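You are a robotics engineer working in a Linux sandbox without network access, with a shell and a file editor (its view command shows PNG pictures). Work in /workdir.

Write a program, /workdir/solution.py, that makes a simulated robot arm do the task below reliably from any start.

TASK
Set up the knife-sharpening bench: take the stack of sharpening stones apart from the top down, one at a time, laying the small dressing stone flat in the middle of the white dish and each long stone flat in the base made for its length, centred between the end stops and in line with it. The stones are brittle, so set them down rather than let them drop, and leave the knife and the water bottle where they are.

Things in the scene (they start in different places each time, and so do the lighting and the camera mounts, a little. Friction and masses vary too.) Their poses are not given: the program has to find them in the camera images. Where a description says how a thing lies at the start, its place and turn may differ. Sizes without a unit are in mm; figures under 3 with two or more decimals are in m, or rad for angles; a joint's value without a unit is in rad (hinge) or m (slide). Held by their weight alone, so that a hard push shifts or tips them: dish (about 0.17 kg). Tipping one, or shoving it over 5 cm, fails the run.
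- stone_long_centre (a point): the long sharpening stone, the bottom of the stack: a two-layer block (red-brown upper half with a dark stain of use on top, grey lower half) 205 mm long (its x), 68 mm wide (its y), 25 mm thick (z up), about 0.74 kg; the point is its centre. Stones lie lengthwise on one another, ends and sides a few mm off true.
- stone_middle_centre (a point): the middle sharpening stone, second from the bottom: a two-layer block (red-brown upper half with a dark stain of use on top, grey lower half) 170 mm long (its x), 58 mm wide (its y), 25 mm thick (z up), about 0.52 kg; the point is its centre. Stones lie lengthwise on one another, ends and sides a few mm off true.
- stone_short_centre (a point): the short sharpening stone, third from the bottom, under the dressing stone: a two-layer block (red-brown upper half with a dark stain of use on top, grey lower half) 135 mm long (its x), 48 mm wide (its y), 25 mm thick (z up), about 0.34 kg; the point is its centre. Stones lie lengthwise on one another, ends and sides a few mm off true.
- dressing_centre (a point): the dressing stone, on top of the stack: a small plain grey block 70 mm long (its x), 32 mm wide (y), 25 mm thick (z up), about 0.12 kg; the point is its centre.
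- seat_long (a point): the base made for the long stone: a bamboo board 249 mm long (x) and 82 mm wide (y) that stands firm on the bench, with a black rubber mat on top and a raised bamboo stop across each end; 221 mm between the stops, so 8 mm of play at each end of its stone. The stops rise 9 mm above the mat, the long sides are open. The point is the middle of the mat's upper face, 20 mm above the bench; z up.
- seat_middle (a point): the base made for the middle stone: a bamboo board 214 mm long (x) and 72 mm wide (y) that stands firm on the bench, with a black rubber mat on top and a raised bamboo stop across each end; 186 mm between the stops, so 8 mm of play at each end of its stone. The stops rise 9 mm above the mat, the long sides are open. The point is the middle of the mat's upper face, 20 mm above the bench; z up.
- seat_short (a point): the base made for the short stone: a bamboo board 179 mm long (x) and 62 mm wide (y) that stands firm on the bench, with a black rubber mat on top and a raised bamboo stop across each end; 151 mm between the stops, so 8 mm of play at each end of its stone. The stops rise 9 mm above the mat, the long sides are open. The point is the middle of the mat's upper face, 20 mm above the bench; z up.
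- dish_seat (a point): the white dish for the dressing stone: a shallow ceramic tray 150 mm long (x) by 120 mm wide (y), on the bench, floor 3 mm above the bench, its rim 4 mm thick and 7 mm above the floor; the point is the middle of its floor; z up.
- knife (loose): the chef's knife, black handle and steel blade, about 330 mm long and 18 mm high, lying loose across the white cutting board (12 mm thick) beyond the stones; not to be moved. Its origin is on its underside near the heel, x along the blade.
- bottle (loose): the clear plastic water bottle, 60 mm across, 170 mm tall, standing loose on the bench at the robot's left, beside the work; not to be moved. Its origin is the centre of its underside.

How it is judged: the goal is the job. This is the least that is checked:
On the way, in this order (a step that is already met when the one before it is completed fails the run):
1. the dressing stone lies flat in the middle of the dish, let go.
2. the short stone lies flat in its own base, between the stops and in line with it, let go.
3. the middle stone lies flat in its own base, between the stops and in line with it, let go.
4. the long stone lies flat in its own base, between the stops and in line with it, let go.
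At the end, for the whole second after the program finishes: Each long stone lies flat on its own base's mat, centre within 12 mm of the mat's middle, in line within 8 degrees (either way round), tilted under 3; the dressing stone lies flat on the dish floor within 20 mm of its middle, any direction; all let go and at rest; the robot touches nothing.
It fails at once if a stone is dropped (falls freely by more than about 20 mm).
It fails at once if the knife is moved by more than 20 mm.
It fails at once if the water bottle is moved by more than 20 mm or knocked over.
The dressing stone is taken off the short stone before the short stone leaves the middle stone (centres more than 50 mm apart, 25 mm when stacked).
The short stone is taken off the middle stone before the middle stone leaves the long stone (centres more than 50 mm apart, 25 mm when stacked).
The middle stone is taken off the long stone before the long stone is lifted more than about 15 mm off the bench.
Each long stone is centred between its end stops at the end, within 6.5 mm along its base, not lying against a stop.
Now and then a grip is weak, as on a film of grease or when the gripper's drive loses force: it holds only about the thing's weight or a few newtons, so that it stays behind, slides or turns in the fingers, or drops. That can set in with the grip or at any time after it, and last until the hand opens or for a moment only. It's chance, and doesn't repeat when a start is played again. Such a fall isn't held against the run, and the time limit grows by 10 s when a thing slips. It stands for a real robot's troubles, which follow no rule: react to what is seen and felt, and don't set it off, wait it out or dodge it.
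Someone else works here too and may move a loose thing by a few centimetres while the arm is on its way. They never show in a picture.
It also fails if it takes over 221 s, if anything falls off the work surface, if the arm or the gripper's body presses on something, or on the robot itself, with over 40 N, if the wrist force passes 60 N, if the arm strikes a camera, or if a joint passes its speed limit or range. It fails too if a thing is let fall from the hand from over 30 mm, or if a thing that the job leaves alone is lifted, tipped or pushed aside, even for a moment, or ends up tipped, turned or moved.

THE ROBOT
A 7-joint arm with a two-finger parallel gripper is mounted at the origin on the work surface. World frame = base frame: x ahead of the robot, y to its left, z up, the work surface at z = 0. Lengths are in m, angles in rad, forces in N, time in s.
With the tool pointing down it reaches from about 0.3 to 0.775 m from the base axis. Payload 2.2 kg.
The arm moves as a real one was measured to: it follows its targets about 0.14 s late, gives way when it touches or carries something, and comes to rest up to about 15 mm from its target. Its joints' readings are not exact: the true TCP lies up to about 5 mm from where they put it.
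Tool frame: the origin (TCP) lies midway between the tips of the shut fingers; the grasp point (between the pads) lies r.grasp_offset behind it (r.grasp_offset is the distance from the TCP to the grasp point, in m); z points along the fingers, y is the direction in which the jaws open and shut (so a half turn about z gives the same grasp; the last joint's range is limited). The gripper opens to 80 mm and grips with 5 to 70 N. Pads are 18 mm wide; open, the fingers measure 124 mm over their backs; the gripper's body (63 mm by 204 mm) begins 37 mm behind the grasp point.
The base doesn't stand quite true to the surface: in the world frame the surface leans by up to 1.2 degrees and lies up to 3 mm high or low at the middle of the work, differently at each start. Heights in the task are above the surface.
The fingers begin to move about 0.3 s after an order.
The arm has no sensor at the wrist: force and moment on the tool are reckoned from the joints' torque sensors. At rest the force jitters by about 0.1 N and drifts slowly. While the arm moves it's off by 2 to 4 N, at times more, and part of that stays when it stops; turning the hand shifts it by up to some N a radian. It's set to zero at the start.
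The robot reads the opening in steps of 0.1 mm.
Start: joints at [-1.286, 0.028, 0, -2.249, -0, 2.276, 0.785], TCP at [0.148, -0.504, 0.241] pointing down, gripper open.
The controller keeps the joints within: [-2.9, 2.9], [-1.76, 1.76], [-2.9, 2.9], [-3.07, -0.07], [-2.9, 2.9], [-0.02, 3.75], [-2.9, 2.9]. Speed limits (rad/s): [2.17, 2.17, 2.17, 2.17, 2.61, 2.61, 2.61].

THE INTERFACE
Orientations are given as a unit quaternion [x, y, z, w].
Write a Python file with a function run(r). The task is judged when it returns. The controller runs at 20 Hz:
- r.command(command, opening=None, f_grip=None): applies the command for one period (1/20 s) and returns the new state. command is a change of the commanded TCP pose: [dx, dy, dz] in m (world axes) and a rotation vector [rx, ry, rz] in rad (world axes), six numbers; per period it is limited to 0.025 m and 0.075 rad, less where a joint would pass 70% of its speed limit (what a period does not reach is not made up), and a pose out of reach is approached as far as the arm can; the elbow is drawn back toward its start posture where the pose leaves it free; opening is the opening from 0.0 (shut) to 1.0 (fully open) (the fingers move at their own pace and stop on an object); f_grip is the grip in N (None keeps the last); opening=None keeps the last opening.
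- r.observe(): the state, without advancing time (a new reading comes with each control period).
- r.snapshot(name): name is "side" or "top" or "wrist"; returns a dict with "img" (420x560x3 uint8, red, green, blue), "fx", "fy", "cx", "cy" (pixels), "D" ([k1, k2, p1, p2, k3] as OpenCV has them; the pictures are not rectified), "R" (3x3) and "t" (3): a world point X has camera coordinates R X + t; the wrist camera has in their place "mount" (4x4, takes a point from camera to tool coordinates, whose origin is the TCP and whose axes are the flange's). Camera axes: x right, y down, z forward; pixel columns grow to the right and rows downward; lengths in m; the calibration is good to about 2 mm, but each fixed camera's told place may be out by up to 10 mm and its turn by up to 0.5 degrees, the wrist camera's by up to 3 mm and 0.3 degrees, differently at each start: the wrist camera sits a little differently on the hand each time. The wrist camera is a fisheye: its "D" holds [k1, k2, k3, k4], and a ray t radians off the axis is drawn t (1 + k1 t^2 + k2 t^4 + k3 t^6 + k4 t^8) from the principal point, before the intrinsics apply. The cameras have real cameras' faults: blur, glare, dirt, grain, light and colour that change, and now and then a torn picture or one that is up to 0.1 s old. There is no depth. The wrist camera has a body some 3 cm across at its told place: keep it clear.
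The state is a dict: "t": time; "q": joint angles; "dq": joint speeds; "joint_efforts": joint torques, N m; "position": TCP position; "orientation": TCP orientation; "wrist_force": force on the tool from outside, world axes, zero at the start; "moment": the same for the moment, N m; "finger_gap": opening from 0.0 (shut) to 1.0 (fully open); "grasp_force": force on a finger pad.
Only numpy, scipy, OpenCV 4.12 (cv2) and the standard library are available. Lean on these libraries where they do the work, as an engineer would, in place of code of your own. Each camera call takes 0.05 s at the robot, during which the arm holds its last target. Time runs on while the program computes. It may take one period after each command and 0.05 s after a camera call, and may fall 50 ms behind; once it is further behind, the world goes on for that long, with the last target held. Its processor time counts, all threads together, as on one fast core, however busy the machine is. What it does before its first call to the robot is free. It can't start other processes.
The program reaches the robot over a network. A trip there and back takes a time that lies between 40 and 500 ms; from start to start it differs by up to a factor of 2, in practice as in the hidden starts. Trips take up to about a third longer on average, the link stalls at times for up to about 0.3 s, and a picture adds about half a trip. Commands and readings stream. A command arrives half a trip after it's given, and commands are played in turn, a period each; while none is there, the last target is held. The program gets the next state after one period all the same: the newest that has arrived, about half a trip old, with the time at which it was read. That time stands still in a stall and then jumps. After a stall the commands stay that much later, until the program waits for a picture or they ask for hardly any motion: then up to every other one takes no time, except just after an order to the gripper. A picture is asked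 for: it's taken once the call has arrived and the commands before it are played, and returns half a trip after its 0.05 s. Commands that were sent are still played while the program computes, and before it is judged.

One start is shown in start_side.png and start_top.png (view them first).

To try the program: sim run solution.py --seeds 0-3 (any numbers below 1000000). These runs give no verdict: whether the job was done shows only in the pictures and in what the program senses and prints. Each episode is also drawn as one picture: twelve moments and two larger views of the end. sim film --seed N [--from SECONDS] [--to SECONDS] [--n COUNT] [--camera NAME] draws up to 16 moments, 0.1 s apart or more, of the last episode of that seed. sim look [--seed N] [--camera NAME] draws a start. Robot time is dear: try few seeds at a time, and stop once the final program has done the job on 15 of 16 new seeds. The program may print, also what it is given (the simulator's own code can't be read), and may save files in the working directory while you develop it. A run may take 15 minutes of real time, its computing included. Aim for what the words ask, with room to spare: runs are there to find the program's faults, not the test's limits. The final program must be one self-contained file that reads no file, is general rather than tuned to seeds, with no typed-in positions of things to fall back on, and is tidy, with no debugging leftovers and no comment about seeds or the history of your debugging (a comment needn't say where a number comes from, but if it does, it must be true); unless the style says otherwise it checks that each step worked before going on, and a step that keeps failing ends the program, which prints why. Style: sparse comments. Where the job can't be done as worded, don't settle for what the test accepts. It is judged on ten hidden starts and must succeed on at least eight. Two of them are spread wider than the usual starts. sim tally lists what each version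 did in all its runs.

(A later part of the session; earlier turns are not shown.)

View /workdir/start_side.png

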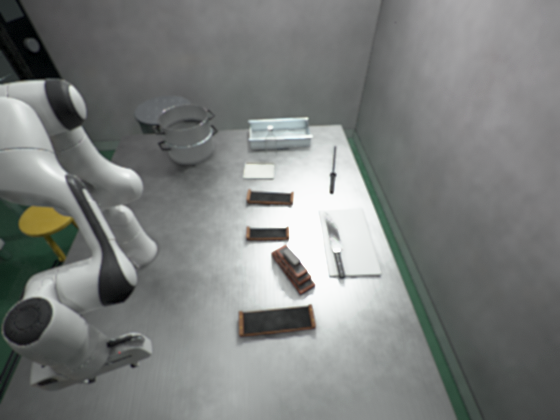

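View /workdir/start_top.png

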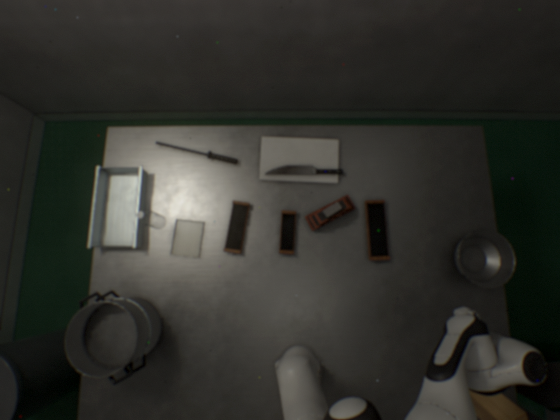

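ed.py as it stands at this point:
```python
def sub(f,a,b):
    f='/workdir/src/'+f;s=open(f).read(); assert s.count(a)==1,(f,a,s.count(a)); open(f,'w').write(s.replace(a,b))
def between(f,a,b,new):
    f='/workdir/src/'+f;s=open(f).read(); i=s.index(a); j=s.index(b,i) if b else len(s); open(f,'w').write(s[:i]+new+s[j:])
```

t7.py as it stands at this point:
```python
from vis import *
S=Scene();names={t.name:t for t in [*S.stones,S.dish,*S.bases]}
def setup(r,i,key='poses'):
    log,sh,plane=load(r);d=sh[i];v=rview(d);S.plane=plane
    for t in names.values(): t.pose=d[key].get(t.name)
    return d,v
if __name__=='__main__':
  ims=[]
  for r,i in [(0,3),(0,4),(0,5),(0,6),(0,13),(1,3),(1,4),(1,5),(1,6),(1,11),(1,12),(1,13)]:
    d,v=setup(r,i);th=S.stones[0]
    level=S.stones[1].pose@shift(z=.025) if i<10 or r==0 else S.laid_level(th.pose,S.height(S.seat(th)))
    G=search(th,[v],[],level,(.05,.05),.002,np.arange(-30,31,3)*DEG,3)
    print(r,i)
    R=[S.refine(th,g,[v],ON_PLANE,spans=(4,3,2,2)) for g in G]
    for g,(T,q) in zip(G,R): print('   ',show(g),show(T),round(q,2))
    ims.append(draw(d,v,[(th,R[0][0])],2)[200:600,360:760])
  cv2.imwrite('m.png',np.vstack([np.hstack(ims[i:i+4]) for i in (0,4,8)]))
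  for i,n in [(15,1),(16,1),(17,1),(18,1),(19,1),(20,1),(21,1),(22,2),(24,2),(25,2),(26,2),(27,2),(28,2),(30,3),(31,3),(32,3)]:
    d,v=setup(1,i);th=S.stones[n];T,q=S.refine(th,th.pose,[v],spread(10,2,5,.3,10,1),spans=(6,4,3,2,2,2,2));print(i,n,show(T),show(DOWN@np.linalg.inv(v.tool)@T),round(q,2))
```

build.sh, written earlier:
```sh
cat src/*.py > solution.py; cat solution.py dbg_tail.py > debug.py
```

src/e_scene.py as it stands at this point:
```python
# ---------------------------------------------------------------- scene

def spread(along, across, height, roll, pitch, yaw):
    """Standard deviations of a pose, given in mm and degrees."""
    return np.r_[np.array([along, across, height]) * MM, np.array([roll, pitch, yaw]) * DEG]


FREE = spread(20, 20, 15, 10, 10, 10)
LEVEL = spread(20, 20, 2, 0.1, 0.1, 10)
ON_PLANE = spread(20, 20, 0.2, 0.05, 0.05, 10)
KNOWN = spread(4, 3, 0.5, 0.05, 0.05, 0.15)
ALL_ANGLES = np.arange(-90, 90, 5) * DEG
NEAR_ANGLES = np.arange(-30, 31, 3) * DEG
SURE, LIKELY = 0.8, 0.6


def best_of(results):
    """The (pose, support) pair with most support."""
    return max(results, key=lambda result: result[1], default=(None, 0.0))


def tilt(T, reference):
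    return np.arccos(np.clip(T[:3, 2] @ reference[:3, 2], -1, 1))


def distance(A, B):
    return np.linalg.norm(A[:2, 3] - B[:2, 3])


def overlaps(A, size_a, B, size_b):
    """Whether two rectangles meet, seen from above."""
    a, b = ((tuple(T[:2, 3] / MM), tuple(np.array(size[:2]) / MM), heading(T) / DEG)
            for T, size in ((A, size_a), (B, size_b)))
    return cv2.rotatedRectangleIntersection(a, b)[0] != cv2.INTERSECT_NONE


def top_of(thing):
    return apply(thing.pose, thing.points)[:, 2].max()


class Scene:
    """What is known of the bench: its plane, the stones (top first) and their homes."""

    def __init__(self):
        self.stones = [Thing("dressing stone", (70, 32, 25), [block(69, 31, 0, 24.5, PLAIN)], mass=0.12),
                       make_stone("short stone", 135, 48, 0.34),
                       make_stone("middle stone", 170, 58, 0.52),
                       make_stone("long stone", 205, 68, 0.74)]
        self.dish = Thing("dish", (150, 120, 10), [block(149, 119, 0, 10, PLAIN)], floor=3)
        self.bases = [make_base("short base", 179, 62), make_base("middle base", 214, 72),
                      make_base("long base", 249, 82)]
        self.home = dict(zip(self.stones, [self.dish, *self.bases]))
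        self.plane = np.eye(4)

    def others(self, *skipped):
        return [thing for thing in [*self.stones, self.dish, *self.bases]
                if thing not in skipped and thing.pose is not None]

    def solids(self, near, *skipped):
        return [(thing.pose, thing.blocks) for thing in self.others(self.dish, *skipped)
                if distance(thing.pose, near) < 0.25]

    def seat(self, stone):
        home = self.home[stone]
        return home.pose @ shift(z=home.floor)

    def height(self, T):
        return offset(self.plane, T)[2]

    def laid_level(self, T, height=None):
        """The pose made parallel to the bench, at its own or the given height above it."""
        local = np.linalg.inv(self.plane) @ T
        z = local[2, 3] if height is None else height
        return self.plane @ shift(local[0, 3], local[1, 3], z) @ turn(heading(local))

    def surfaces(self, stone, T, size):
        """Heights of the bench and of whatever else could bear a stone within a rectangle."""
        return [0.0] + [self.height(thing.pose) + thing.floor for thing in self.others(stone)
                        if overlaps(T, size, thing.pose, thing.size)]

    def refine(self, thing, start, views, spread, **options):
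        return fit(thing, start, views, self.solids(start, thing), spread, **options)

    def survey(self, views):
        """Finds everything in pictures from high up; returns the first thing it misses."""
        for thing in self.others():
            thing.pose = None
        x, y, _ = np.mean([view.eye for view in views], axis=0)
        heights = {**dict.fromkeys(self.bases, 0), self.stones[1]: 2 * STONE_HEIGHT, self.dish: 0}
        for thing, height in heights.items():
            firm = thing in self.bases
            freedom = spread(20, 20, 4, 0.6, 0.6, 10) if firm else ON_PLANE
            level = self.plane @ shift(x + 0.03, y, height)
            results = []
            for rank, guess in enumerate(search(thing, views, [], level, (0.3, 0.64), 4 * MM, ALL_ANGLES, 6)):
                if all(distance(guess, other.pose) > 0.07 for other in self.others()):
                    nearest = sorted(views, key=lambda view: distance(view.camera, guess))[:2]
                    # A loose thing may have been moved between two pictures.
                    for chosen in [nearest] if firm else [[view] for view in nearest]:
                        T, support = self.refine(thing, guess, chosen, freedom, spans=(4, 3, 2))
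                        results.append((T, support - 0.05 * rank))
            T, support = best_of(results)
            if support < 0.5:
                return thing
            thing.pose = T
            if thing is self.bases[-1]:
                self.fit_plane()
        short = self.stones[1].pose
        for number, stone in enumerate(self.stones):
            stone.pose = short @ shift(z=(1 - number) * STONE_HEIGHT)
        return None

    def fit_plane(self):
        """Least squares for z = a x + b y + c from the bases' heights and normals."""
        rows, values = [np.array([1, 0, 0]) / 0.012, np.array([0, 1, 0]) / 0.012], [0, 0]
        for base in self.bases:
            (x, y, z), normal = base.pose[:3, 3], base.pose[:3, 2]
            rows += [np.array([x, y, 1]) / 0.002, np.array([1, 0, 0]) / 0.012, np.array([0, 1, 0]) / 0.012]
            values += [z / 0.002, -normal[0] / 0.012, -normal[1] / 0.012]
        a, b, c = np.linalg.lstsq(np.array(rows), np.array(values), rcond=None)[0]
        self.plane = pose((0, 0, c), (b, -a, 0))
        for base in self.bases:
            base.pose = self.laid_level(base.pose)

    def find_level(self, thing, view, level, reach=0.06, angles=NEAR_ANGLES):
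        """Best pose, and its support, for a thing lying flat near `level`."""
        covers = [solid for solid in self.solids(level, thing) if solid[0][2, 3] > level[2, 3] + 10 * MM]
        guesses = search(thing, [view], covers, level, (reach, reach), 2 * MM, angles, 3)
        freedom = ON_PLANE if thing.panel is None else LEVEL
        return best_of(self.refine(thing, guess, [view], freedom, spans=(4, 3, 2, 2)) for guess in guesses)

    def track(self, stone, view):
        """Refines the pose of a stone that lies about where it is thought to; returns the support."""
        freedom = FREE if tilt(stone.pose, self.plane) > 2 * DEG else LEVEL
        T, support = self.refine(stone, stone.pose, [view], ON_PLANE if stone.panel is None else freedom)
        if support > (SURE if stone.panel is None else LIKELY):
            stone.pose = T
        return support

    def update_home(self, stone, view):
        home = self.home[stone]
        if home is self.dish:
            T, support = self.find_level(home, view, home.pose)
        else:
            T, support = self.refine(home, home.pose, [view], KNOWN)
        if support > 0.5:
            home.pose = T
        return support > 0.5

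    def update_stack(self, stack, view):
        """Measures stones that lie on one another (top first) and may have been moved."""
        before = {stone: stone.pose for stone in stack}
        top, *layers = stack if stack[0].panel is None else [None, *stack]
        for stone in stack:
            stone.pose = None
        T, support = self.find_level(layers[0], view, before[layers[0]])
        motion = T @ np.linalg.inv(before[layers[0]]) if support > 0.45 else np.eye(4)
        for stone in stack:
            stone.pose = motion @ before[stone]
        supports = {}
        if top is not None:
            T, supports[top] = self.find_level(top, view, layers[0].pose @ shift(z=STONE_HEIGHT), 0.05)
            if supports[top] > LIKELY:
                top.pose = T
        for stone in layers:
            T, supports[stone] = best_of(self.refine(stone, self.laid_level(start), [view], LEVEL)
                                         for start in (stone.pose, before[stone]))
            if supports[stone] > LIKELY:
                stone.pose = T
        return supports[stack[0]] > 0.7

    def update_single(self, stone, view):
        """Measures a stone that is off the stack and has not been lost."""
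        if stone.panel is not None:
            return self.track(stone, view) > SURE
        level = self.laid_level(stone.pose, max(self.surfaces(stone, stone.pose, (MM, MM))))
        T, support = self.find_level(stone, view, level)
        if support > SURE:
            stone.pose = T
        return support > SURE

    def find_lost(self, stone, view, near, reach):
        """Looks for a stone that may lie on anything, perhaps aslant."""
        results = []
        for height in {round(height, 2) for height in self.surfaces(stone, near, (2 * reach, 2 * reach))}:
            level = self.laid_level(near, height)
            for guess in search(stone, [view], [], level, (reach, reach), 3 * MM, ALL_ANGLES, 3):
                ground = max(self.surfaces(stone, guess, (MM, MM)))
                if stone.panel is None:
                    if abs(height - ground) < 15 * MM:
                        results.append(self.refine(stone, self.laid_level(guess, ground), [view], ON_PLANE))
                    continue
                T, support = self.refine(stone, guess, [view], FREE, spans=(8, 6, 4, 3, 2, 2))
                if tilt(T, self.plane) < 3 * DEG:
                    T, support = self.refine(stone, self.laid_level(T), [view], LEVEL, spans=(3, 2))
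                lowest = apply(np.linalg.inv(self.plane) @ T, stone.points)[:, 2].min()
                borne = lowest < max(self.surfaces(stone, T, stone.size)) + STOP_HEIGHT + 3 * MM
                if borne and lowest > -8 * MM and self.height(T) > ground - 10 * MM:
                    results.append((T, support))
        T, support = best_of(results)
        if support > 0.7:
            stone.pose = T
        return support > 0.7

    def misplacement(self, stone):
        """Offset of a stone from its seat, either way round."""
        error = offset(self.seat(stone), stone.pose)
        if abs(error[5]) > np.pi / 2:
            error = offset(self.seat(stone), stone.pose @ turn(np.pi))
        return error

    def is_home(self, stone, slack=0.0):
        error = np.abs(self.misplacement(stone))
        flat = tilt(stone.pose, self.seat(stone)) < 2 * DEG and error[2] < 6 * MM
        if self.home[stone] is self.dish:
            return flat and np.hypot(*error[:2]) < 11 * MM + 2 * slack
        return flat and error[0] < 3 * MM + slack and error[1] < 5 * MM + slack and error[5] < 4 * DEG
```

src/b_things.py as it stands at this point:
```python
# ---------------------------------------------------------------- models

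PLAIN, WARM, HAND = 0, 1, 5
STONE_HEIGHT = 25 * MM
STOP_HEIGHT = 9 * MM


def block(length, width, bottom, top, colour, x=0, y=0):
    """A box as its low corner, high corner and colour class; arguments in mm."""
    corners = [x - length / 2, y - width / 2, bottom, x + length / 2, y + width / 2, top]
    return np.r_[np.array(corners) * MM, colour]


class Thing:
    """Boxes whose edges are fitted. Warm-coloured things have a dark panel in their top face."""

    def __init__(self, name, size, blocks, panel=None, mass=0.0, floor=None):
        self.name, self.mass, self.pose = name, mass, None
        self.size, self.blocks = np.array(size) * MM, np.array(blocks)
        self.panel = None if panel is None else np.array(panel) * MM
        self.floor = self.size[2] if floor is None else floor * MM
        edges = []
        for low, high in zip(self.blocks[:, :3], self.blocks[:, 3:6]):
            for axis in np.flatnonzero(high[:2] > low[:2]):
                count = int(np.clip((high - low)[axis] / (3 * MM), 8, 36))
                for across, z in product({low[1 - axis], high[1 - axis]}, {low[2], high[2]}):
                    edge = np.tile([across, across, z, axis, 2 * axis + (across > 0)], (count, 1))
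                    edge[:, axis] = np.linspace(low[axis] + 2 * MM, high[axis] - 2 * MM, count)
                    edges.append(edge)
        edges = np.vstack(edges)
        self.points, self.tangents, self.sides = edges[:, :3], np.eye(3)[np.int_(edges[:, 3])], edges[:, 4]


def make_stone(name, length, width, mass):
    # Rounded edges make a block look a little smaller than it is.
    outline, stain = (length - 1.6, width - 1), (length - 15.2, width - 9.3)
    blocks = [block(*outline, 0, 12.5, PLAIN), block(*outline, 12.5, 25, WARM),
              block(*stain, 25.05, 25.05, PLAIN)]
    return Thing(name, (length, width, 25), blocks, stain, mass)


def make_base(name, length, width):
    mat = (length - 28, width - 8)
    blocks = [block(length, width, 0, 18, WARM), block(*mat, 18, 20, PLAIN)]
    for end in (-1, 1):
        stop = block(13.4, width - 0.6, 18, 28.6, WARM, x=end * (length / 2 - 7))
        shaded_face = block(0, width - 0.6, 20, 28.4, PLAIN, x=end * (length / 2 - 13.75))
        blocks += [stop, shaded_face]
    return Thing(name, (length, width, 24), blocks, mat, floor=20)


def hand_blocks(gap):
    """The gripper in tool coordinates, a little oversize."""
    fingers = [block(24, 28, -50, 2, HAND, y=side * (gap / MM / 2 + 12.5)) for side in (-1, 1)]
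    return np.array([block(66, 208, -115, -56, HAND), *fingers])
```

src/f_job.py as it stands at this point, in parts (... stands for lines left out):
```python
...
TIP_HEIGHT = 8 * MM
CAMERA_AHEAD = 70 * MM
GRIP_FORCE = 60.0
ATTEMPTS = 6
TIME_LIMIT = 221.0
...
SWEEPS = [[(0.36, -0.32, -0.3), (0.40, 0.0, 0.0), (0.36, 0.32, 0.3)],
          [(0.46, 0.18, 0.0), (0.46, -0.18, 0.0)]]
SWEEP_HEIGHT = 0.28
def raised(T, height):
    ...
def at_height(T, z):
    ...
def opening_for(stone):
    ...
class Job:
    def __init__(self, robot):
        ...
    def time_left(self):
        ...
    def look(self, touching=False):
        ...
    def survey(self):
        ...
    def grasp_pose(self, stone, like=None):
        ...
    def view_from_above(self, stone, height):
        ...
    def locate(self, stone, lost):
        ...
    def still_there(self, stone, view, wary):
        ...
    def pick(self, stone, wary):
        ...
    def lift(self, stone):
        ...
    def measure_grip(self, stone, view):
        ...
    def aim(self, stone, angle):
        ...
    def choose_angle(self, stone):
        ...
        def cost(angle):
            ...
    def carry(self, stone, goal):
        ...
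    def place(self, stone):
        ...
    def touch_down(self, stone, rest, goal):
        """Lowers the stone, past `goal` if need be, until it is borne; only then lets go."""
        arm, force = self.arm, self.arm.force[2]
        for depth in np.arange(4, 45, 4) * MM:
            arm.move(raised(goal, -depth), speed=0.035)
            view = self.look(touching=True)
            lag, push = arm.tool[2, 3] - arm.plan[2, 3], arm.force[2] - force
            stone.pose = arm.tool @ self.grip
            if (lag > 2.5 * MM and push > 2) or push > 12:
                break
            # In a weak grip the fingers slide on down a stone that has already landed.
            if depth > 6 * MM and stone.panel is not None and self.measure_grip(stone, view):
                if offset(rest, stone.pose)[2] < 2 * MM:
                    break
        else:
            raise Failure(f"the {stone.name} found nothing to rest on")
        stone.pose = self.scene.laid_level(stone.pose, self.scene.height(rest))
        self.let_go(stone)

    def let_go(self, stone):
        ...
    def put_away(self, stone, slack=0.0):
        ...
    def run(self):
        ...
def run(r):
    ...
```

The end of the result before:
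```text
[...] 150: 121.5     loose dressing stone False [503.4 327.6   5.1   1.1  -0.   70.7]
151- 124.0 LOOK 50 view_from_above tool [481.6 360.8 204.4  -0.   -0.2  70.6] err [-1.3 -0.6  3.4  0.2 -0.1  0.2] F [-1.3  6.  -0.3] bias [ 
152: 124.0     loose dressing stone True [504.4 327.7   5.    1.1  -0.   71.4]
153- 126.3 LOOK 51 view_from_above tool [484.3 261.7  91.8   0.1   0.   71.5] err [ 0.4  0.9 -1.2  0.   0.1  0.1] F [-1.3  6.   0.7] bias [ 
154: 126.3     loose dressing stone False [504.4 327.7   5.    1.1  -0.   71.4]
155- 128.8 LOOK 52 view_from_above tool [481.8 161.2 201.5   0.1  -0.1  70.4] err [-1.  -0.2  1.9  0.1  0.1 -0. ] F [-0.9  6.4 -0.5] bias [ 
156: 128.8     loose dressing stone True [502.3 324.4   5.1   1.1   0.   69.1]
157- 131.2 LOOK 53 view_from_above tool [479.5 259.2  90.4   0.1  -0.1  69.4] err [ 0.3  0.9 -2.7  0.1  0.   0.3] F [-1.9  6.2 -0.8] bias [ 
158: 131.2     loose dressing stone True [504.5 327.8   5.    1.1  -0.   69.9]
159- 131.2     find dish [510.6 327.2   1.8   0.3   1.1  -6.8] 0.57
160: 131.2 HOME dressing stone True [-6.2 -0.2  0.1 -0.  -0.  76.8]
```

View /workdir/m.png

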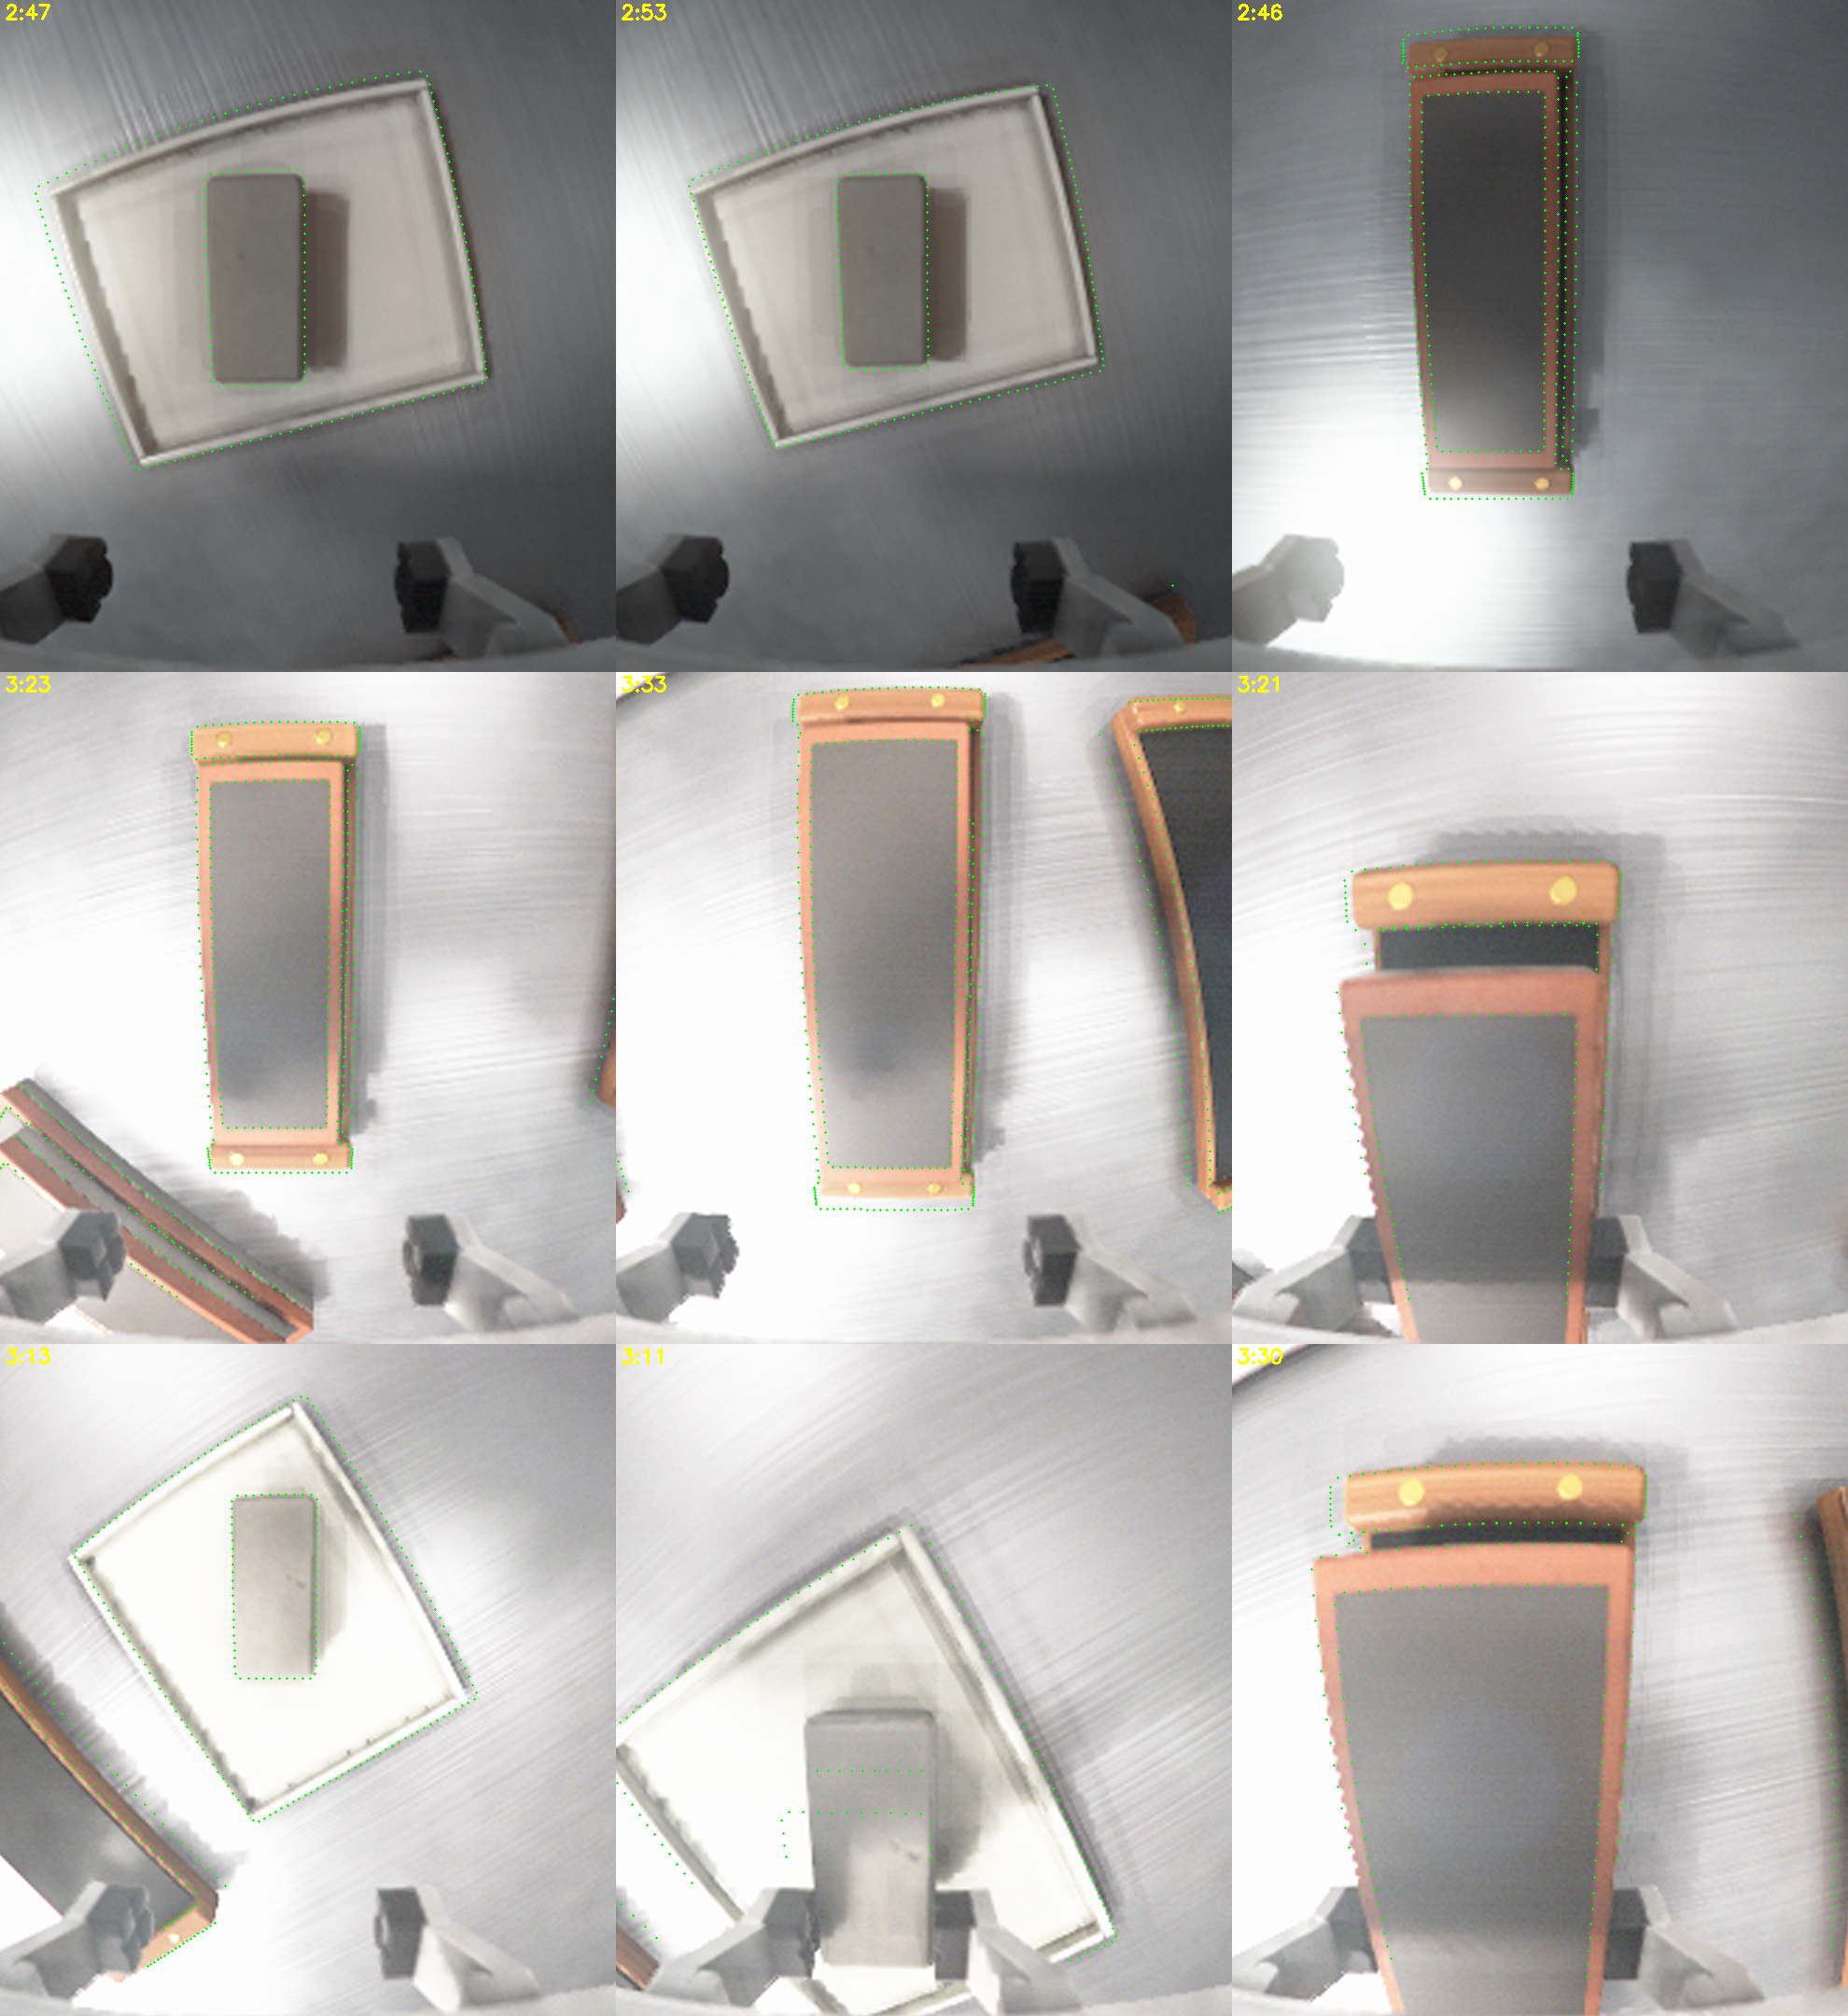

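```bash
cd /workdir; python3 - <<'E'
from ed import *
sub('e_scene.py','KNOWN = spread(4, 3, 0.5, 0.05, 0.05, 0.15)','KNOWN = spread(4, 3, 3, 0.05, 0.05, 0.15)')
between('e_scene.py','    def find_level','    def track','''    def find_level(self, thing, view, level, reach=0.06):
        """Best pose, and its support, for a thing lying flat near `level`."""
        covers = [solid for solid in self.solids(level, thing) if solid[0][2, 3] > level[2, 3] + 10 * MM]
        guesses = search(thing, [view], covers, level, (reach, reach), 2 * MM, NEAR_ANGLES, 3)
        return best_of(self.refine_level(thing, guess, view) for guess in guesses)

    def refine_level(self, thing, guess, view):
        """Tries a few heights along the line of sight; a free height would settle on wrong edges."""
        ray = guess[:3, 3] - view.eye
        results = []
        for dz in (0, -3 * MM, 3 * MM):
            T, support = self.refine(thing, shift(*(ray * dz / ray[2])) @ guess, [view], ON_PLANE, spans=(4, 3, 2))
            results.append((T, support - 0.03 * (dz != 0)))
            if not 0.4 < results[0][1] < 0.9:
                break
        return best_of(results)

''')
sub('e_scene.py','self.find_level(home, view, home.pose)','self.find_level(home, view, self.laid_level(home.pose, 0))')
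sub('e_scene.py','''            T, support = self.refine(home, home.pose, [view], KNOWN)
''','''            T, support = self.refine(home, home.pose, [view], KNOWN, spans=(8, 6, 4, 3, 2))
''')
sub('e_scene.py','''        return supports[stack[0]] > 0.7
''','''        if top is not None:
            resting = self.laid_level(top.pose, self.height(layers[0].pose) + STONE_HEIGHT)
            top.pose = self.refine(top, resting, [view], ON_PLANE, spans=(3, 2))[0]
        return supports[stack[0]] > 0.7
''')
sub('e_scene.py','''                        results.append(self.refine(stone, self.laid_level(guess, ground), [view], ON_PLANE))''','''                        results.append(self.refine_level(stone, self.laid_level(guess, ground), view))''')
sub('e_scene.py','''        if support > SURE:
            stone.pose = T
        return support > SURE
''','''        if support > 0.7:
            stone.pose = T
        return support > 0.7
''')
sub('e_scene.py','''            base.pose = self.laid_level(base.pose)''','''            base.pose = self.laid_level(base.pose, self.height(base.pose) / 2)''')
E
cat > t8.py <<'E'
from t7 import *
import re
for r in map(int,sys.argv[1:]):
    L=open(f'data/run{r}.txt').read().split('\n')
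    log,sh,plane=load(r);S.plane=plane
    for j,l in enumerate(L):
        m=re.search(r'LOOK (\d+) (view_from_above|place)',l)
        if not m: continue
        i=int(m[1]);d=sh[i];v=rview(d)
        nm=re.search(r'(dressing|short|middle|long) stone|grip True',L[j+1])
        st=names[nm[0]] if 'stone' in nm[0] else S.stones[0]
        for t in names.values(): t.pose=d['before'].get(t.name)
        t0=time.time()
        if m[2]=='place':
            st.pose=d['poses'][st.name]
            if v.tool[2,3]>.06 and st.panel is not None: continue
            ok=S.update_home(st,v);h=S.home[st];q=S.refine(h,h.pose,[v],ON_PLANE,spans=(2,))[1]
            print(r,i,'  place',h.name,ok,show(h.pose),round(q,2),round(time.time()-t0,2))
        elif distance(st.pose,S.seat(st))>.05:
            ok=S.update_stack(S.stones[S.stones.index(st):],v);print(r,i,'stack',st.name,ok,show(st.pose),round(S.refine(st,st.pose,[v],ON_PLANE,spans=(2,))[1],2),round(time.time()-t0,2))
        else:
            ok=S.update_single(st,v),S.update_home(st,v);h=S.home[st];e=S.misplacement(st)
            print(r,i,'home',st.name,ok,e[:3]*1000,show(h.pose),[round(S.refine(t,t.pose,[v],ON_PLANE,spans=(2,))[1],2) for t in (st,h)],round(time.time()-t0,2))
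E
OMP_NUM_THREADS=1 python3 t8.py 2 3
```

```text
2 3 stack short stone True [599.84 -58.08  47.9    0.99   0.43  46.44] 0.88 0.19
2 7   place dish True [508.64 327.47  -0.8    0.28   1.04  -5.07] 0.97 0.24
2 8   place dish True [508.48 328.03  -0.84   0.28   1.04  -4.95] 0.99 0.24
2 9   place dish True [508.6  328.35  -0.89   0.28   1.03  -4.94] 0.95 0.28
2 12 home dressing stone (np.True_, np.True_) [-3.05  0.11  0.04] [507.24 327.8   -0.93   0.29   1.04  -5.02] [np.float64(0.79), np.float64(0.94)] 0.37
2 13 home dressing stone (np.True_, np.True_) [-8.09  0.23 -2.95] [511.42 326.27   5.01   0.27   1.04  -5.7 ] [np.float64(0.99), np.float64(0.95)] 0.33
2 14 home dressing stone (np.True_, np.True_) [-3.27  0.23  0.06] [507.1  327.8   -0.96   0.29   1.04  -4.97] [np.float64(0.79), np.float64(0.91)] 0.27
2 15 stack dressing stone False [508.86 429.48  78.8    1.08  -0.01  70.17] 0.44 0.1
2 16 home dressing stone (np.True_, np.True_) [-3.17  0.42  0.05] [507.14 327.74  -0.94   0.29   1.04  -4.96] [np.float64(0.87), np.float64(0.91)] 0.25
2 17 stack short stone True [600.12 -58.08  47.84   0.99   0.44  46.29] 0.89 0.14
2 22   place short base True [512.44  77.55  -3.58   0.36   1.02  -0.63] 0.99 0.01
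2 23   place short base True [512.52  77.39  -2.96   0.36   1.02  -0.64] 1.0 0.01
2 26 home short stone (np.True_, np.True_) [-1.66  0.91  3.24] [511.59  77.55  -3.7    0.37   1.02  -0.53] [np.float64(1.0), np.float64(0.89)] 0.04
2 27 stack middle stone True [600.64 -58.78  22.68   0.96   0.51  42.51] 1.0 0.16
2 31   place middle base True [ 481.67 -490.94   -3.22    0.4     1.      1.53] 0.99 0.01
2 32   place middle base True [ 480.99 -491.04   -3.18    0.4     1.      1.47] 0.98 0.01
2 33   place middle base True [ 481.3  -491.34   -3.07    0.4     1.      1.49] 0.94 0.01
2 35 home middle stone (np.True_, np.True_) [-0.17 -0.14  2.34] [ 480.01 -490.19   -2.51    0.4     1.01    1.55] [np.float64(1.0), np.float64(0.93)] 0.02
2 36 stack long stone True [597.78 -57.2   -3.12   0.94   0.57  40.84] 1.0 0.15
2 40   place long base True [ 533.92 -312.34   -4.75    0.35    1.02   -1.61] 0.99 0.01
2 41   place long base True [ 533.61 -312.9    -4.31    0.35    1.02   -1.56] 0.99 0.01
2 42   place long base True [ 533.69 -312.93   -4.36    0.34    1.03   -1.58] 1.0 0.01
2 44 home long stone (np.True_, np.True_) [-0.42  0.56  2.06] [ 531.99 -311.64   -3.56    0.34    1.03   -1.56] [np.float64(1.0), np.float64(0.97)] 0.02
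2 45 home middle stone (np.True_, np.True_) [-0.33 -0.07  2.32] [ 480.21 -490.11   -2.59    0.4     1.01    1.59] [np.float64(1.0), np.float64(0.96)] 0.03
2 46 home short stone (np.True_, np.True_) [-1.19  0.92  2.82] [511.32  77.74  -3.75   0.36   1.02  -0.56] [np.float64(1.0), np.float64(0.97)] 0.03
2 47 home dressing stone (np.True_, np.True_) [-6.82  0.17  0.15] [510.85 327.24  -1.27   0.28   1.04  -5.39] [np.float64(0.8), np.float64(0.94)] 0.29
2 48 home dressing stone (np.True_, np.True_) [-8.08  0.37 -0.13] [511.35 326.52   2.04   0.28   1.04  -5.3 ] [np.float64(0.99), np.float64(0.97)] 0.32
2 49 home dressing stone (np.True_, np.True_) [-3.23  0.29 -0.07] [507.27 327.75  -0.97   0.29   1.04  -4.97] [np.float64(0.9), np.float64(0.9)] 0.35
2 50 stack dressing stone False [506.07 428.13  46.47   1.08  -0.06  72.6 ] 0.45 0.13
2 51 home dressing stone (np.True_, np.True_) [-3.23  0.06 -0.09] [507.23 327.7   -0.95   0.29   1.04  -4.96] [np.float64(0.83), np.float64(0.9)] 0.29
2 52 stack dressing stone False [482.01 122.07  45.74   0.38   1.01   0.23] 0.58 0.22
2 53 home dressing stone (np.True_, np.True_) [-3.22  0.13 -0.07] [507.09 327.82  -0.95   0.29   1.04  -4.98] [np.float64(0.86), np.float64(0.94)] 0.28
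3 3 stack short stone True [402.76 315.86  54.33   0.81   0.15  38.82] 1.0 0.16
3 5 stack short stone True [402.7  315.7   54.51   0.81   0.15  38.75] 0.93 0.16
3 9   place dish True [ 506.52 -308.52    2.11    0.51    0.65   -2.31] 0.87 0.24
3 10   place dish True [ 503.74 -309.77   -0.81    0.53    0.63   -1.03] 0.74 0.25
3 11   place dish True [ 504.58 -305.04   -3.86    0.52    0.64   -1.35] 0.81 0.25
3 13 home dressing stone (np.True_, np.True_) [ 9.54 -6.56 -2.81] [ 505.32 -308.45   -1.08    0.53    0.64   -0.83] [np.float64(0.92), np.float64(0.96)] 0.29
3 14 stack short stone True [402.62 316.24  54.24   0.8    0.15  38.85] 1.0 0.16
3 19   place short base True [542.78 225.03   1.61   0.45   0.69  -7.63] 1.0 0.01
3 20   place short base True [542.69 224.91   1.98   0.45   0.69  -7.67] 1.0 0.01
3 21   place short base True [542.76 225.11   1.9    0.45   0.69  -7.69] 1.0 0.01
3 23 home short stone (np.True_, np.True_) [-1.53  0.45  2.05] [542.61 224.97   1.11   0.45   0.69  -7.63] [np.float64(0.99), np.float64(0.95)] 0.02
3 24 stack middle stone True [407.   322.12  29.43   0.8    0.17  37.53] 1.0 0.17
3 29   place middle base True [551.51  16.57  -0.26   0.4    0.72 -11.85] 0.9 0.01
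3 30   place middle base True [551.66  16.81  -0.3    0.4    0.72 -11.9 ] 0.89 0.01
3 33 home middle stone (np.True_, np.True_) [-3.1   0.79  2.23] [551.3   17.39  -1.32   0.4    0.71 -11.88] [np.float64(0.99), np.float64(0.96)] 0.02
3 34 stack long stone True [407.86 324.8    3.84   0.8    0.17  38.55] 1.0 0.18
3 39   place long base True [ 523.14 -152.63   -3.39    0.61    0.56    6.38] 1.0 0.01
3 40   place long base True [ 523.25 -152.67   -3.37    0.61    0.56    6.36] 0.98 0.01
3 42 home long stone (np.True_, np.True_) [-0.13  0.21  1.84] [ 521.7  -151.64   -3.15    0.61    0.56    6.43] [np.float64(1.0), np.float64(1.0)] 0.02
3 43 home dressing stone (np.True_, np.True_) [  5.79 -10.47  -0.28] [ 509.76 -304.28   -3.88    0.53    0.62   -0.65] [np.float64(0.92), np.float64(0.83)] 0.29
3 44 home dressing stone (np.True_, np.True_) [ 9.07 -4.82 -0.36] [ 504.52 -308.52   -0.82    0.53    0.63   -1.15] [np.float64(0.98), np.float64(0.99)] 0.3
3 45 home dressing stone (np.True_, np.True_) [  9.91 -11.19  -3.06] [ 505.47 -304.05   -1.03    0.52    0.64   -1.18] [np.float64(0.95), np.float64(0.83)] 0.3
3 49   place dish True [ 508.33 -305.01    2.07    0.53    0.63   -0.98] 0.87 0.24
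3 50   place dish True [ 508.54 -304.59    2.06    0.53    0.63   -0.88] 0.86 0.24
3 51   place dish True [ 508.41 -306.77   -4.      0.55    0.62    0.66] 0.79 0.24
3 53 home dressing stone (np.True_, np.True_) [-0.05 -3.45 -1.07] [ 506.44 -307.33   -3.72    0.52    0.63   -1.12] [np.float64(1.0), np.float64(0.95)] 0.3
3 54 home dressing stone (np.True_, np.True_) [-0.75  0.41 -0.98] [ 505.59 -308.44   -0.83    0.52    0.63   -1.19] [np.float64(0.95), np.float64(0.98)] 0.27
3 55 home dressing stone (np.True_, np.True_) [-0.5  -3.21  1.85] [ 506.47 -307.52   -3.67    0.53    0.63   -1.08] [np.float64(1.0), np.float64(0.97)] 0.29
3 56 home middle stone (np.True_, np.True_) [-3.12  0.91  2.26] [551.22  17.2   -1.48   0.4    0.71 -11.86] [np.float64(1.0), np.float64(0.97)] 0.03
3 57 home short stone (np.True_, np.True_) [-1.49  0.49  2.02] [542.7  224.89   0.87   0.45   0.69  -7.55] [np.float64(1.0), np.float64(0.95)] 0.03
```

```bash
cd /workdir; cat > t9.py <<'E'
from t7 import *
import collections
def resid(v,th,T,sol):
    idx,pol=v.edges(th,T,sol);f,c,J=v.match(th,T,idx,pol,4)
    g=collections.defaultdict(list)
    for i,a,cc,j in zip(idx,f,c,J):
        ax=1-int(th.tangents[i][1]);g[('xy'[ax],round(th.points[i][ax]*1000,1),round(th.points[i][2]*1000,1))].append((a/j[ax]*1000,cc))
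    print('    ',' | '.join(f'{k[0]}{k[1]} z{k[2]}: {np.median(np.array(x)[:,0]):.1f} n{len(x)}' for k,x in sorted(g.items()) if len(x)>2))
for r,i,n in [(2,26,1),(2,35,2),(2,44,3),(3,23,1),(3,33,2),(3,42,3)]:
    d,v=setup(r,i);st=S.stones[n];h=S.home[st];S.update_single(st,v);S.update_home(st,v)
    dz=S.misplacement(st)[2];ray=h.pose[:3,3]-v.eye;T=shift(*(ray*dz/ray[2]))@h.pose
    print(r,i,h.name,dz*1000);resid(v,h,T,S.solids(T,h));resid(v,st,st.pose,S.solids(T,st))
print('in hand')
for r,i,n in [(2,23,1),(2,33,2),(2,42,3),(3,21,1),(3,30,2),(3,40,3),(2,25,1),(2,34,2),(2,43,3),(3,22,1),(3,32,2),(3,41,3)]:
    d,v=setup(r,i);st=S.stones[n];h=S.home[st];st.pose=S.refine(st,st.pose,[v],LEVEL)[0];S.update_home(st,v)
    print(r,i,h.name,S.misplacement(st)[:3]*1000);resid(v,h,h.pose,S.solids(h.pose,h));resid(v,st,st.pose,S.solids(h.pose,st))
E
python3 t9.py
```

```text
2 26 short base 3.1570592442788405
     x-89.2 z28.6: 2.0 n20 | x75.8 z28.4: -0.1 n20 | x89.2 z28.6: -1.9 n20 | y-31.0 z18.0: 0.6 n30 | y-30.7 z28.6: 0.9 n16 | y-27.0 z20.0: 0.4 n36 | y30.7 z28.6: -0.7 n16
     x-59.9 z25.1: 0.1 n12 | x59.9 z25.1: 0.1 n12 | x66.7 z25.0: -0.4 n15 | y-23.5 z25.0: -0.2 n36 | y-19.4 z25.1: 0.1 n36 | y19.4 z25.1: 0.0 n36 | y23.5 z25.0: -0.2 n36
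2 35 middle base 2.411236672086675
     x-106.7 z28.6: 1.5 n23 | x106.7 z28.6: -1.6 n23 | y-36.0 z18.0: 0.7 n32 | y-35.7 z28.6: 0.6 n16 | y-32.0 z20.0: -0.4 n36 | y35.7 z28.6: -1.0 n16
     x-77.4 z25.1: -0.1 n16 | x77.4 z25.1: -0.0 n16 | y-28.5 z25.0: -0.2 n22 | y-24.4 z25.1: 0.1 n36 | y24.4 z25.1: -0.0 n36 | y28.5 z25.0: -0.0 n35
2 44 long base 2.274366121785602
     x-124.2 z28.6: 1.7 n27 | x124.2 z28.6: -1.6 n27 | y-41.0 z18.0: 0.6 n32 | y-40.7 z28.6: 0.7 n16 | y-37.0 z20.0: -0.5 n23 | y40.7 z28.6: -1.4 n16
     x-94.9 z25.1: -0.1 n19 | x94.9 z25.1: 0.1 n19 | y-29.4 z25.1: 0.1 n36 | y29.4 z25.1: 0.1 n36 | y33.5 z25.0: -0.2 n35
3 23 short base 2.1648038526457003
     x-89.2 z28.6: 1.0 n20 | x-75.8 z28.4: 0.0 n3 | x75.8 z28.4: -1.0 n20 | x89.2 z28.6: -1.1 n20 | y-31.0 z18.0: 0.7 n30 | y-30.7 z28.6: 0.6 n16 | y-27.0 z20.0: -0.1 n36 | y30.7 z28.6: -0.6 n16 | y31.0 z18.0: -0.6 n30
     x-59.9 z25.1: 0.0 n12 | x59.9 z25.1: -0.0 n12 | x66.7 z25.0: 0.0 n15 | y-23.5 z25.0: 0.0 n36 | y-19.4 z25.1: 0.0 n36 | y19.4 z25.1: 0.0 n36 | y23.5 z25.0: -0.2 n30
3 33 middle base 2.0983940672691417
     x-106.7 z28.6: 1.3 n23 | x93.2 z28.4: -0.6 n23 | x106.7 z28.6: -1.4 n23 | y-36.0 z18.0: 0.6 n32 | y-35.7 z28.6: 0.1 n16 | y-32.0 z20.0: -0.4 n36 | y35.7 z28.6: -0.7 n16
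     x-77.4 z25.1: -0.0 n16 | x77.4 z25.1: 0.1 n16 | x84.2 z25.0: 0.0 n19 | y-24.4 z25.1: -0.0 n36 | y24.4 z25.1: -0.1 n36 | y28.5 z25.0: -0.1 n35
3 42 long base 1.8999933327448273
     x-124.2 z28.6: 1.5 n27 | x124.2 z28.6: -1.4 n27 | y-41.0 z18.0: 0.6 n32 | y-40.7 z28.6: 0.4 n16 | y40.7 z28.6: -0.9 n16
     x-94.9 z25.1: -0.1 n19 | x94.9 z25.1: 0.1 n19 | y-29.4 z25.1: 0.2 n36 | y29.4 z25.1: -0.0 n36 | y33.5 z25.0: -0.1 n34
in hand
2 23 short base [-1.35  0.8  12.06]
     x75.5 z20.0: 0.3 n18 | x75.8 z28.4: -0.3 n18 | x75.8 z28.6: -0.4 n18 | x89.2 z28.6: 0.3 n20 | y-31.0 z18.0: 0.2 n16 | y-30.7 z28.6: -0.0 n8 | y-27.0 z20.0: -0.2 n3 | y27.0 z20.0: 0.5 n3 | y30.7 z28.6: -0.3 n8
     x59.9 z25.1: 0.1 n12 | x66.7 z12.5: -0.0 n14 | y-19.4 z25.1: -0.0 n21 | y19.4 z25.1: 0.3 n18 | y23.5 z25.0: -0.3 n12
2 33 middle base [-0.63  0.66  5.67]
     x93.2 z28.4: -0.2 n23 | x93.3 z28.6: -0.2 n23 | x106.7 z28.6: -0.0 n23 | y-36.0 z18.0: 0.0 n16 | y-35.7 z28.6: -0.1 n8 | y35.7 z28.6: 0.0 n8
     x77.4 z25.1: -0.2 n16 | x84.2 z25.0: 0.2 n19 | y-24.4 z25.1: 0.0 n21 | y24.4 z25.1: 0.1 n15 | y28.5 z25.0: -0.1 n13
2 42 long base [-0.97  0.98  6.69]
     x124.2 z28.6: -0.0 n27 | y-41.0 z18.0: 0.1 n16 | y-40.7 z28.6: -0.2 n8 | y40.7 z28.6: 0.0 n8
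     x94.9 z25.1: -0.0 n19 | y-29.4 z25.1: -0.0 n20 | y29.4 z25.1: 0.4 n16 | y33.5 z25.0: -0.2 n14
3 21 short base [-1.07  0.15  9.35]
     x75.5 z20.0: 0.4 n18 | x75.8 z28.4: -0.3 n18 | x75.8 z28.6: -0.3 n18 | x89.2 z28.6: 0.2 n20 | y-31.0 z18.0: 0.3 n15 | y-30.7 z28.6: -0.2 n8 | y-27.0 z20.0: -0.3 n3 | y30.7 z28.6: -0.1 n8
     x59.9 z25.1: 0.0 n12 | y-19.4 z25.1: -0.0 n21 | y19.4 z25.1: 0.2 n21 | y23.5 z25.0: -0.4 n11
3 30 middle base [-1.38  1.04 11.43]
     x93.2 z28.4: -0.8 n23 | x93.3 z28.6: -0.9 n23 | x106.7 z28.6: 0.2 n23 | y-36.0 z18.0: 0.2 n16 | y-35.7 z28.6: -0.1 n8 | y35.7 z28.6: -0.2 n8
     x77.4 z25.1: -0.2 n16 | x84.2 z25.0: 0.2 n18 | y-24.4 z25.1: 0.0 n21 | y24.4 z25.1: 0.2 n20 | y28.5 z25.0: -0.4 n13
3 40 long base [-0.51  0.33  5.62]
     x110.8 z28.4: 0.3 n27 | x124.2 z28.6: -0.1 n27 | y-40.7 z28.6: -0.1 n8 | y40.7 z28.6: 0.1 n8
     x94.9 z25.1: -0.0 n19 | x101.7 z25.0: 0.1 n22 | y-33.5 z25.0: -0.0 n14 | y-29.4 z25.1: -0.0 n21 | y29.4 z25.1: 0.3 n21 | y33.5 z25.0: -0.3 n14
2 25 short base [-0.8   0.97  2.21]
     x75.5 z20.0: 0.2 n18 | x75.8 z28.4: -0.2 n18 | x75.8 z28.6: -0.4 n18 | x89.2 z28.6: 0.3 n20 | y-31.0 z18.0: 0.4 n14 | y-30.7 z28.6: 0.1 n8 | y-27.0 z20.0: -0.3 n17 | y30.7 z28.6: -0.2 n8
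     x59.9 z25.1: 0.1 n12 | x66.7 z12.5: -0.2 n20 | y-23.5 z25.0: -0.1 n12 | y-19.4 z25.1: 0.0 n21 | y19.4 z25.1: 0.2 n16 | y23.5 z25.0: -0.3 n12
2 34 middle base [-0.14 -0.09  2.72]
     x93.2 z28.4: 0.2 n23 | x93.3 z28.6: 0.1 n23 | x106.7 z28.6: -0.1 n23 | y-36.0 z18.0: 0.1 n15 | y-35.7 z28.6: -0.2 n8 | y35.7 z28.6: 0.2 n8
     x77.4 z25.1: -0.2 n16 | x84.2 z25.0: 0.2 n18 | y-24.4 z25.1: 0.0 n21 | y24.4 z25.1: 0.2 n15 | y28.5 z25.0: -0.1 n13
2 43 long base [-0.65  0.52  2.67]
     x110.8 z28.4: 0.3 n27 | x124.2 z28.6: -0.1 n27 | y-41.0 z18.0: 0.1 n16 | y-40.7 z28.6: -0.2 n8 | y40.7 z28.6: 0.1 n8
     x94.9 z25.1: 0.1 n19 | x101.7 z25.0: -0.1 n22 | y-29.4 z25.1: -0.0 n20 | y29.4 z25.1: 0.4 n16 | y33.5 z25.0: -0.1 n14
3 22 short base [-0.76  0.11  1.67]
     x75.5 z20.0: 0.3 n18 | x75.8 z28.4: -0.3 n18 | x75.8 z28.6: -0.3 n18 | x89.2 z28.6: 0.3 n20 | y-31.0 z18.0: 0.2 n14 | y-30.7 z28.6: -0.0 n8 | y-27.0 z20.0: -0.2 n3 | y30.7 z28.6: -0.2 n8
     x59.9 z25.1: -0.0 n12 | y-19.4 z25.1: -0.0 n21 | y19.4 z25.1: 0.1 n21 | y23.5 z25.0: -0.4 n11
3 32 middle base [-2.3   0.65  2.07]
     x93.2 z28.4: -0.1 n23 | x93.3 z28.6: -0.3 n23 | x106.7 z28.6: 0.3 n23 | y-36.0 z18.0: 0.4 n16 | y-35.7 z28.6: -0.1 n8 | y35.7 z28.6: -0.1 n8
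     x77.4 z25.1: -0.2 n16 | x84.2 z25.0: 0.2 n18 | y-24.4 z25.1: 0.0 n20 | y24.4 z25.1: 0.1 n20 | y28.5 z25.0: -0.4 n13
3 41 long base [-0.3   0.19  2.4 ]
     x110.8 z28.4: 0.1 n27 | x124.2 z28.6: -0.0 n27 | y-41.0 z18.0: 0.0 n16 | y-40.7 z28.6: -0.0 n8 | y40.7 z28.6: 0.0 n8
     x94.9 z25.1: -0.0 n19 | x101.7 z25.0: 0.1 n22 | y-29.4 z25.1: -0.0 n21 | y29.4 z25.1: 0.3 n21 | y33.5 z25.0: -0.3 n14
```

```bash
cd /workdir; python3 - <<'E'
from ed import *
sub('b_things.py','''        stop = block(13.4, width - 0.6, 18, 28.6, WARM, x=end * (length / 2 - 7))
        shaded_face = block(0, width - 0.6, 20,''','''        stop = block(12.8, width - 1.2, 18, 28.6, WARM, x=end * (length / 2 - 7.3))
        shaded_face = block(0, width - 1.2, 20,''')
sub('b_things.py','blocks = [block(length, width, 0, 18, WARM)','blocks = [block(length - 1, width - 0.6, 0, 18, WARM)')
sub('f_job.py','offset(rest, stone.pose)[2] < 2 * MM','offset(rest, stone.pose)[2] < 3 * MM')
E
sh build.sh; time sim run debug.py --seeds 2-5
```

```text
seed 2: ran (162.31 s, 3.36 s of it while the program computed)
  peaks (forces smoothed over 0.04 s; joint_speed as a share of its limit): {'wrist_N': 9.75, 'joint_speed': 0.49}; upsets: ['dish was moved 19 mm at 38.1 s']
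  printed:
    22 s, dressing stone: it fell out of the fingers.
    All four stones are in place.
    log 7
      54.6 HOME dressing stone True [ 0.3  5.2  2.8  0.   0.  89.5]
      83.5 HOME short stone True [-2.6  1.1  1.6 -0.   0.  -0. ]
     115.1 HOME middle stone True [-2.8 -0.1  1.1 -0.   0.  -0.2]
     149.2 HOME long stone True [-1.1 -0.9  1.7 -0.  -0.  -0. ]
     154.0 HOME dressing stone True [-0.   3.1 -3.   0.   0.  89.4]
     157.7 HOME middle stone True [-2.4  0.   1.1 -0.   0.  -0.3]
     160.6 HOME short stone True [-2.6  1.1  1.5 -0.   0.  -0.1]
seed 3: ran (166.86 s, 3.86 s of it while the program computed)
  peaks (forces smoothed over 0.04 s; joint_speed as a share of its limit): {'wrist_N': 15.47, 'joint_speed': 0.48}; upsets: ['dish was moved 25 mm at 6.7 s']
  printed:
    155 s, dressing stone: it is not where it was seen.
    All four stones are in place.
    log 6
      37.9 HOME dressing stone False [ 3.  -2.1  6.   0.  -0.  16.1]
      57.7 HOME dressing stone True [-1.6 -1.2  0.  -0.   0.  12.7]
      84.9 HOME short stone True [-1.7 -0.   1.4  0.   0.  -0.1]
     107.8 HOME middle stone False [-3.3 -1.5  1.6  0.  -0.   0.2]
     125.8 HOME middle stone True [-0.7  1.2  1.7 -0.   0.   0. ]
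     149.8 HOME long stone True [-1.   0.3  1.5 -0.  -0.  -0. ]
     152.5 HOME dressing stone False [-5.5  0.1  6.1 -0.   0.  12.6]
     158.1 HOME dressing stone True [-3.5  0.8 -3.1  0.   0.  14.4]
     160.8 HOME short stone True [-1.9 -0.2  1.2  0.   0.  -0.1]
     165.2 HOME middle stone True [-0.8  1.2  1.9 -0.  -0.  -0. ]
seed 4: ran (115.1 s, 2.73 s of it while the program computed)
  peaks (forces smoothed over 0.04 s; joint_speed as a share of its limit): {'wrist_N': 15.14, 'joint_speed': 0.45}
  printed:
    All four stones are in place.
    log 4
      34.3 HOME dressing stone True [ -1.6   3.   -5.8   0.   -0.  -15.5]
      58.7 HOME short stone True [-0.8  0.1  1.1 -0.   0.  -0.1]
      80.6 HOME middle stone True [-1.6 -0.5  1.6 -0.   0.  -0.3]
     104.8 HOME long stone True [-0.3  1.9  1.3  0.   0.  -0.3]
     107.8 HOME short stone True [-1.   0.3  1.2 -0.   0.  -0.2]
     110.3 HOME middle stone True [-1.8 -0.5  1.9 -0.   0.  -0.2]
     113.2 HOME dressing stone True [  2.6  -0.7   5.9  -0.   -0.  -16.1]
seed 5: ran (127.81 s, 2.7 s of it while the program computed)
  peaks (forces smoothed over 0.04 s; joint_speed as a share of its limit): {'wrist_N': 13.72, 'joint_speed': 0.42}
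  printed:
    All four stones are in place.
    log 5
      40.0 HOME dressing stone True [ -2.2  -0.8   0.3   0.   -0.  -44.8]
      64.6 HOME short stone True [-1.   0.3  1.2 -0.   0.  -0. ]
      91.3 HOME middle stone True [-1.2 -1.5  1.9  0.   0.  -0. ]
     117.9 HOME long stone True [-0.5 -0.5  1.5  0.  -0.  -0.1]
     120.5 HOME short stone True [-1.3  0.3  1.  -0.   0.   0.1]
     123.6 HOME middle stone True [-1.3 -1.6  1.7  0.   0.  -0. ]
     126.0 HOME dressing stone True [ -4.6   1.4  -2.9  -0.   -0.  -44.9]
seed 2 drawn, picture: /workdir/pics/film_12_2.png
seed 3 drawn, picture: /workdir/pics/film_12_3.png
seed 4 drawn, picture: /workdir/pics/film_12_4.png
seed 5 drawn, picture: /workdir/pics/film_12_5.png
4 run

real	2m23.936s
user	0m0.043s
sys	0m0.001s
```

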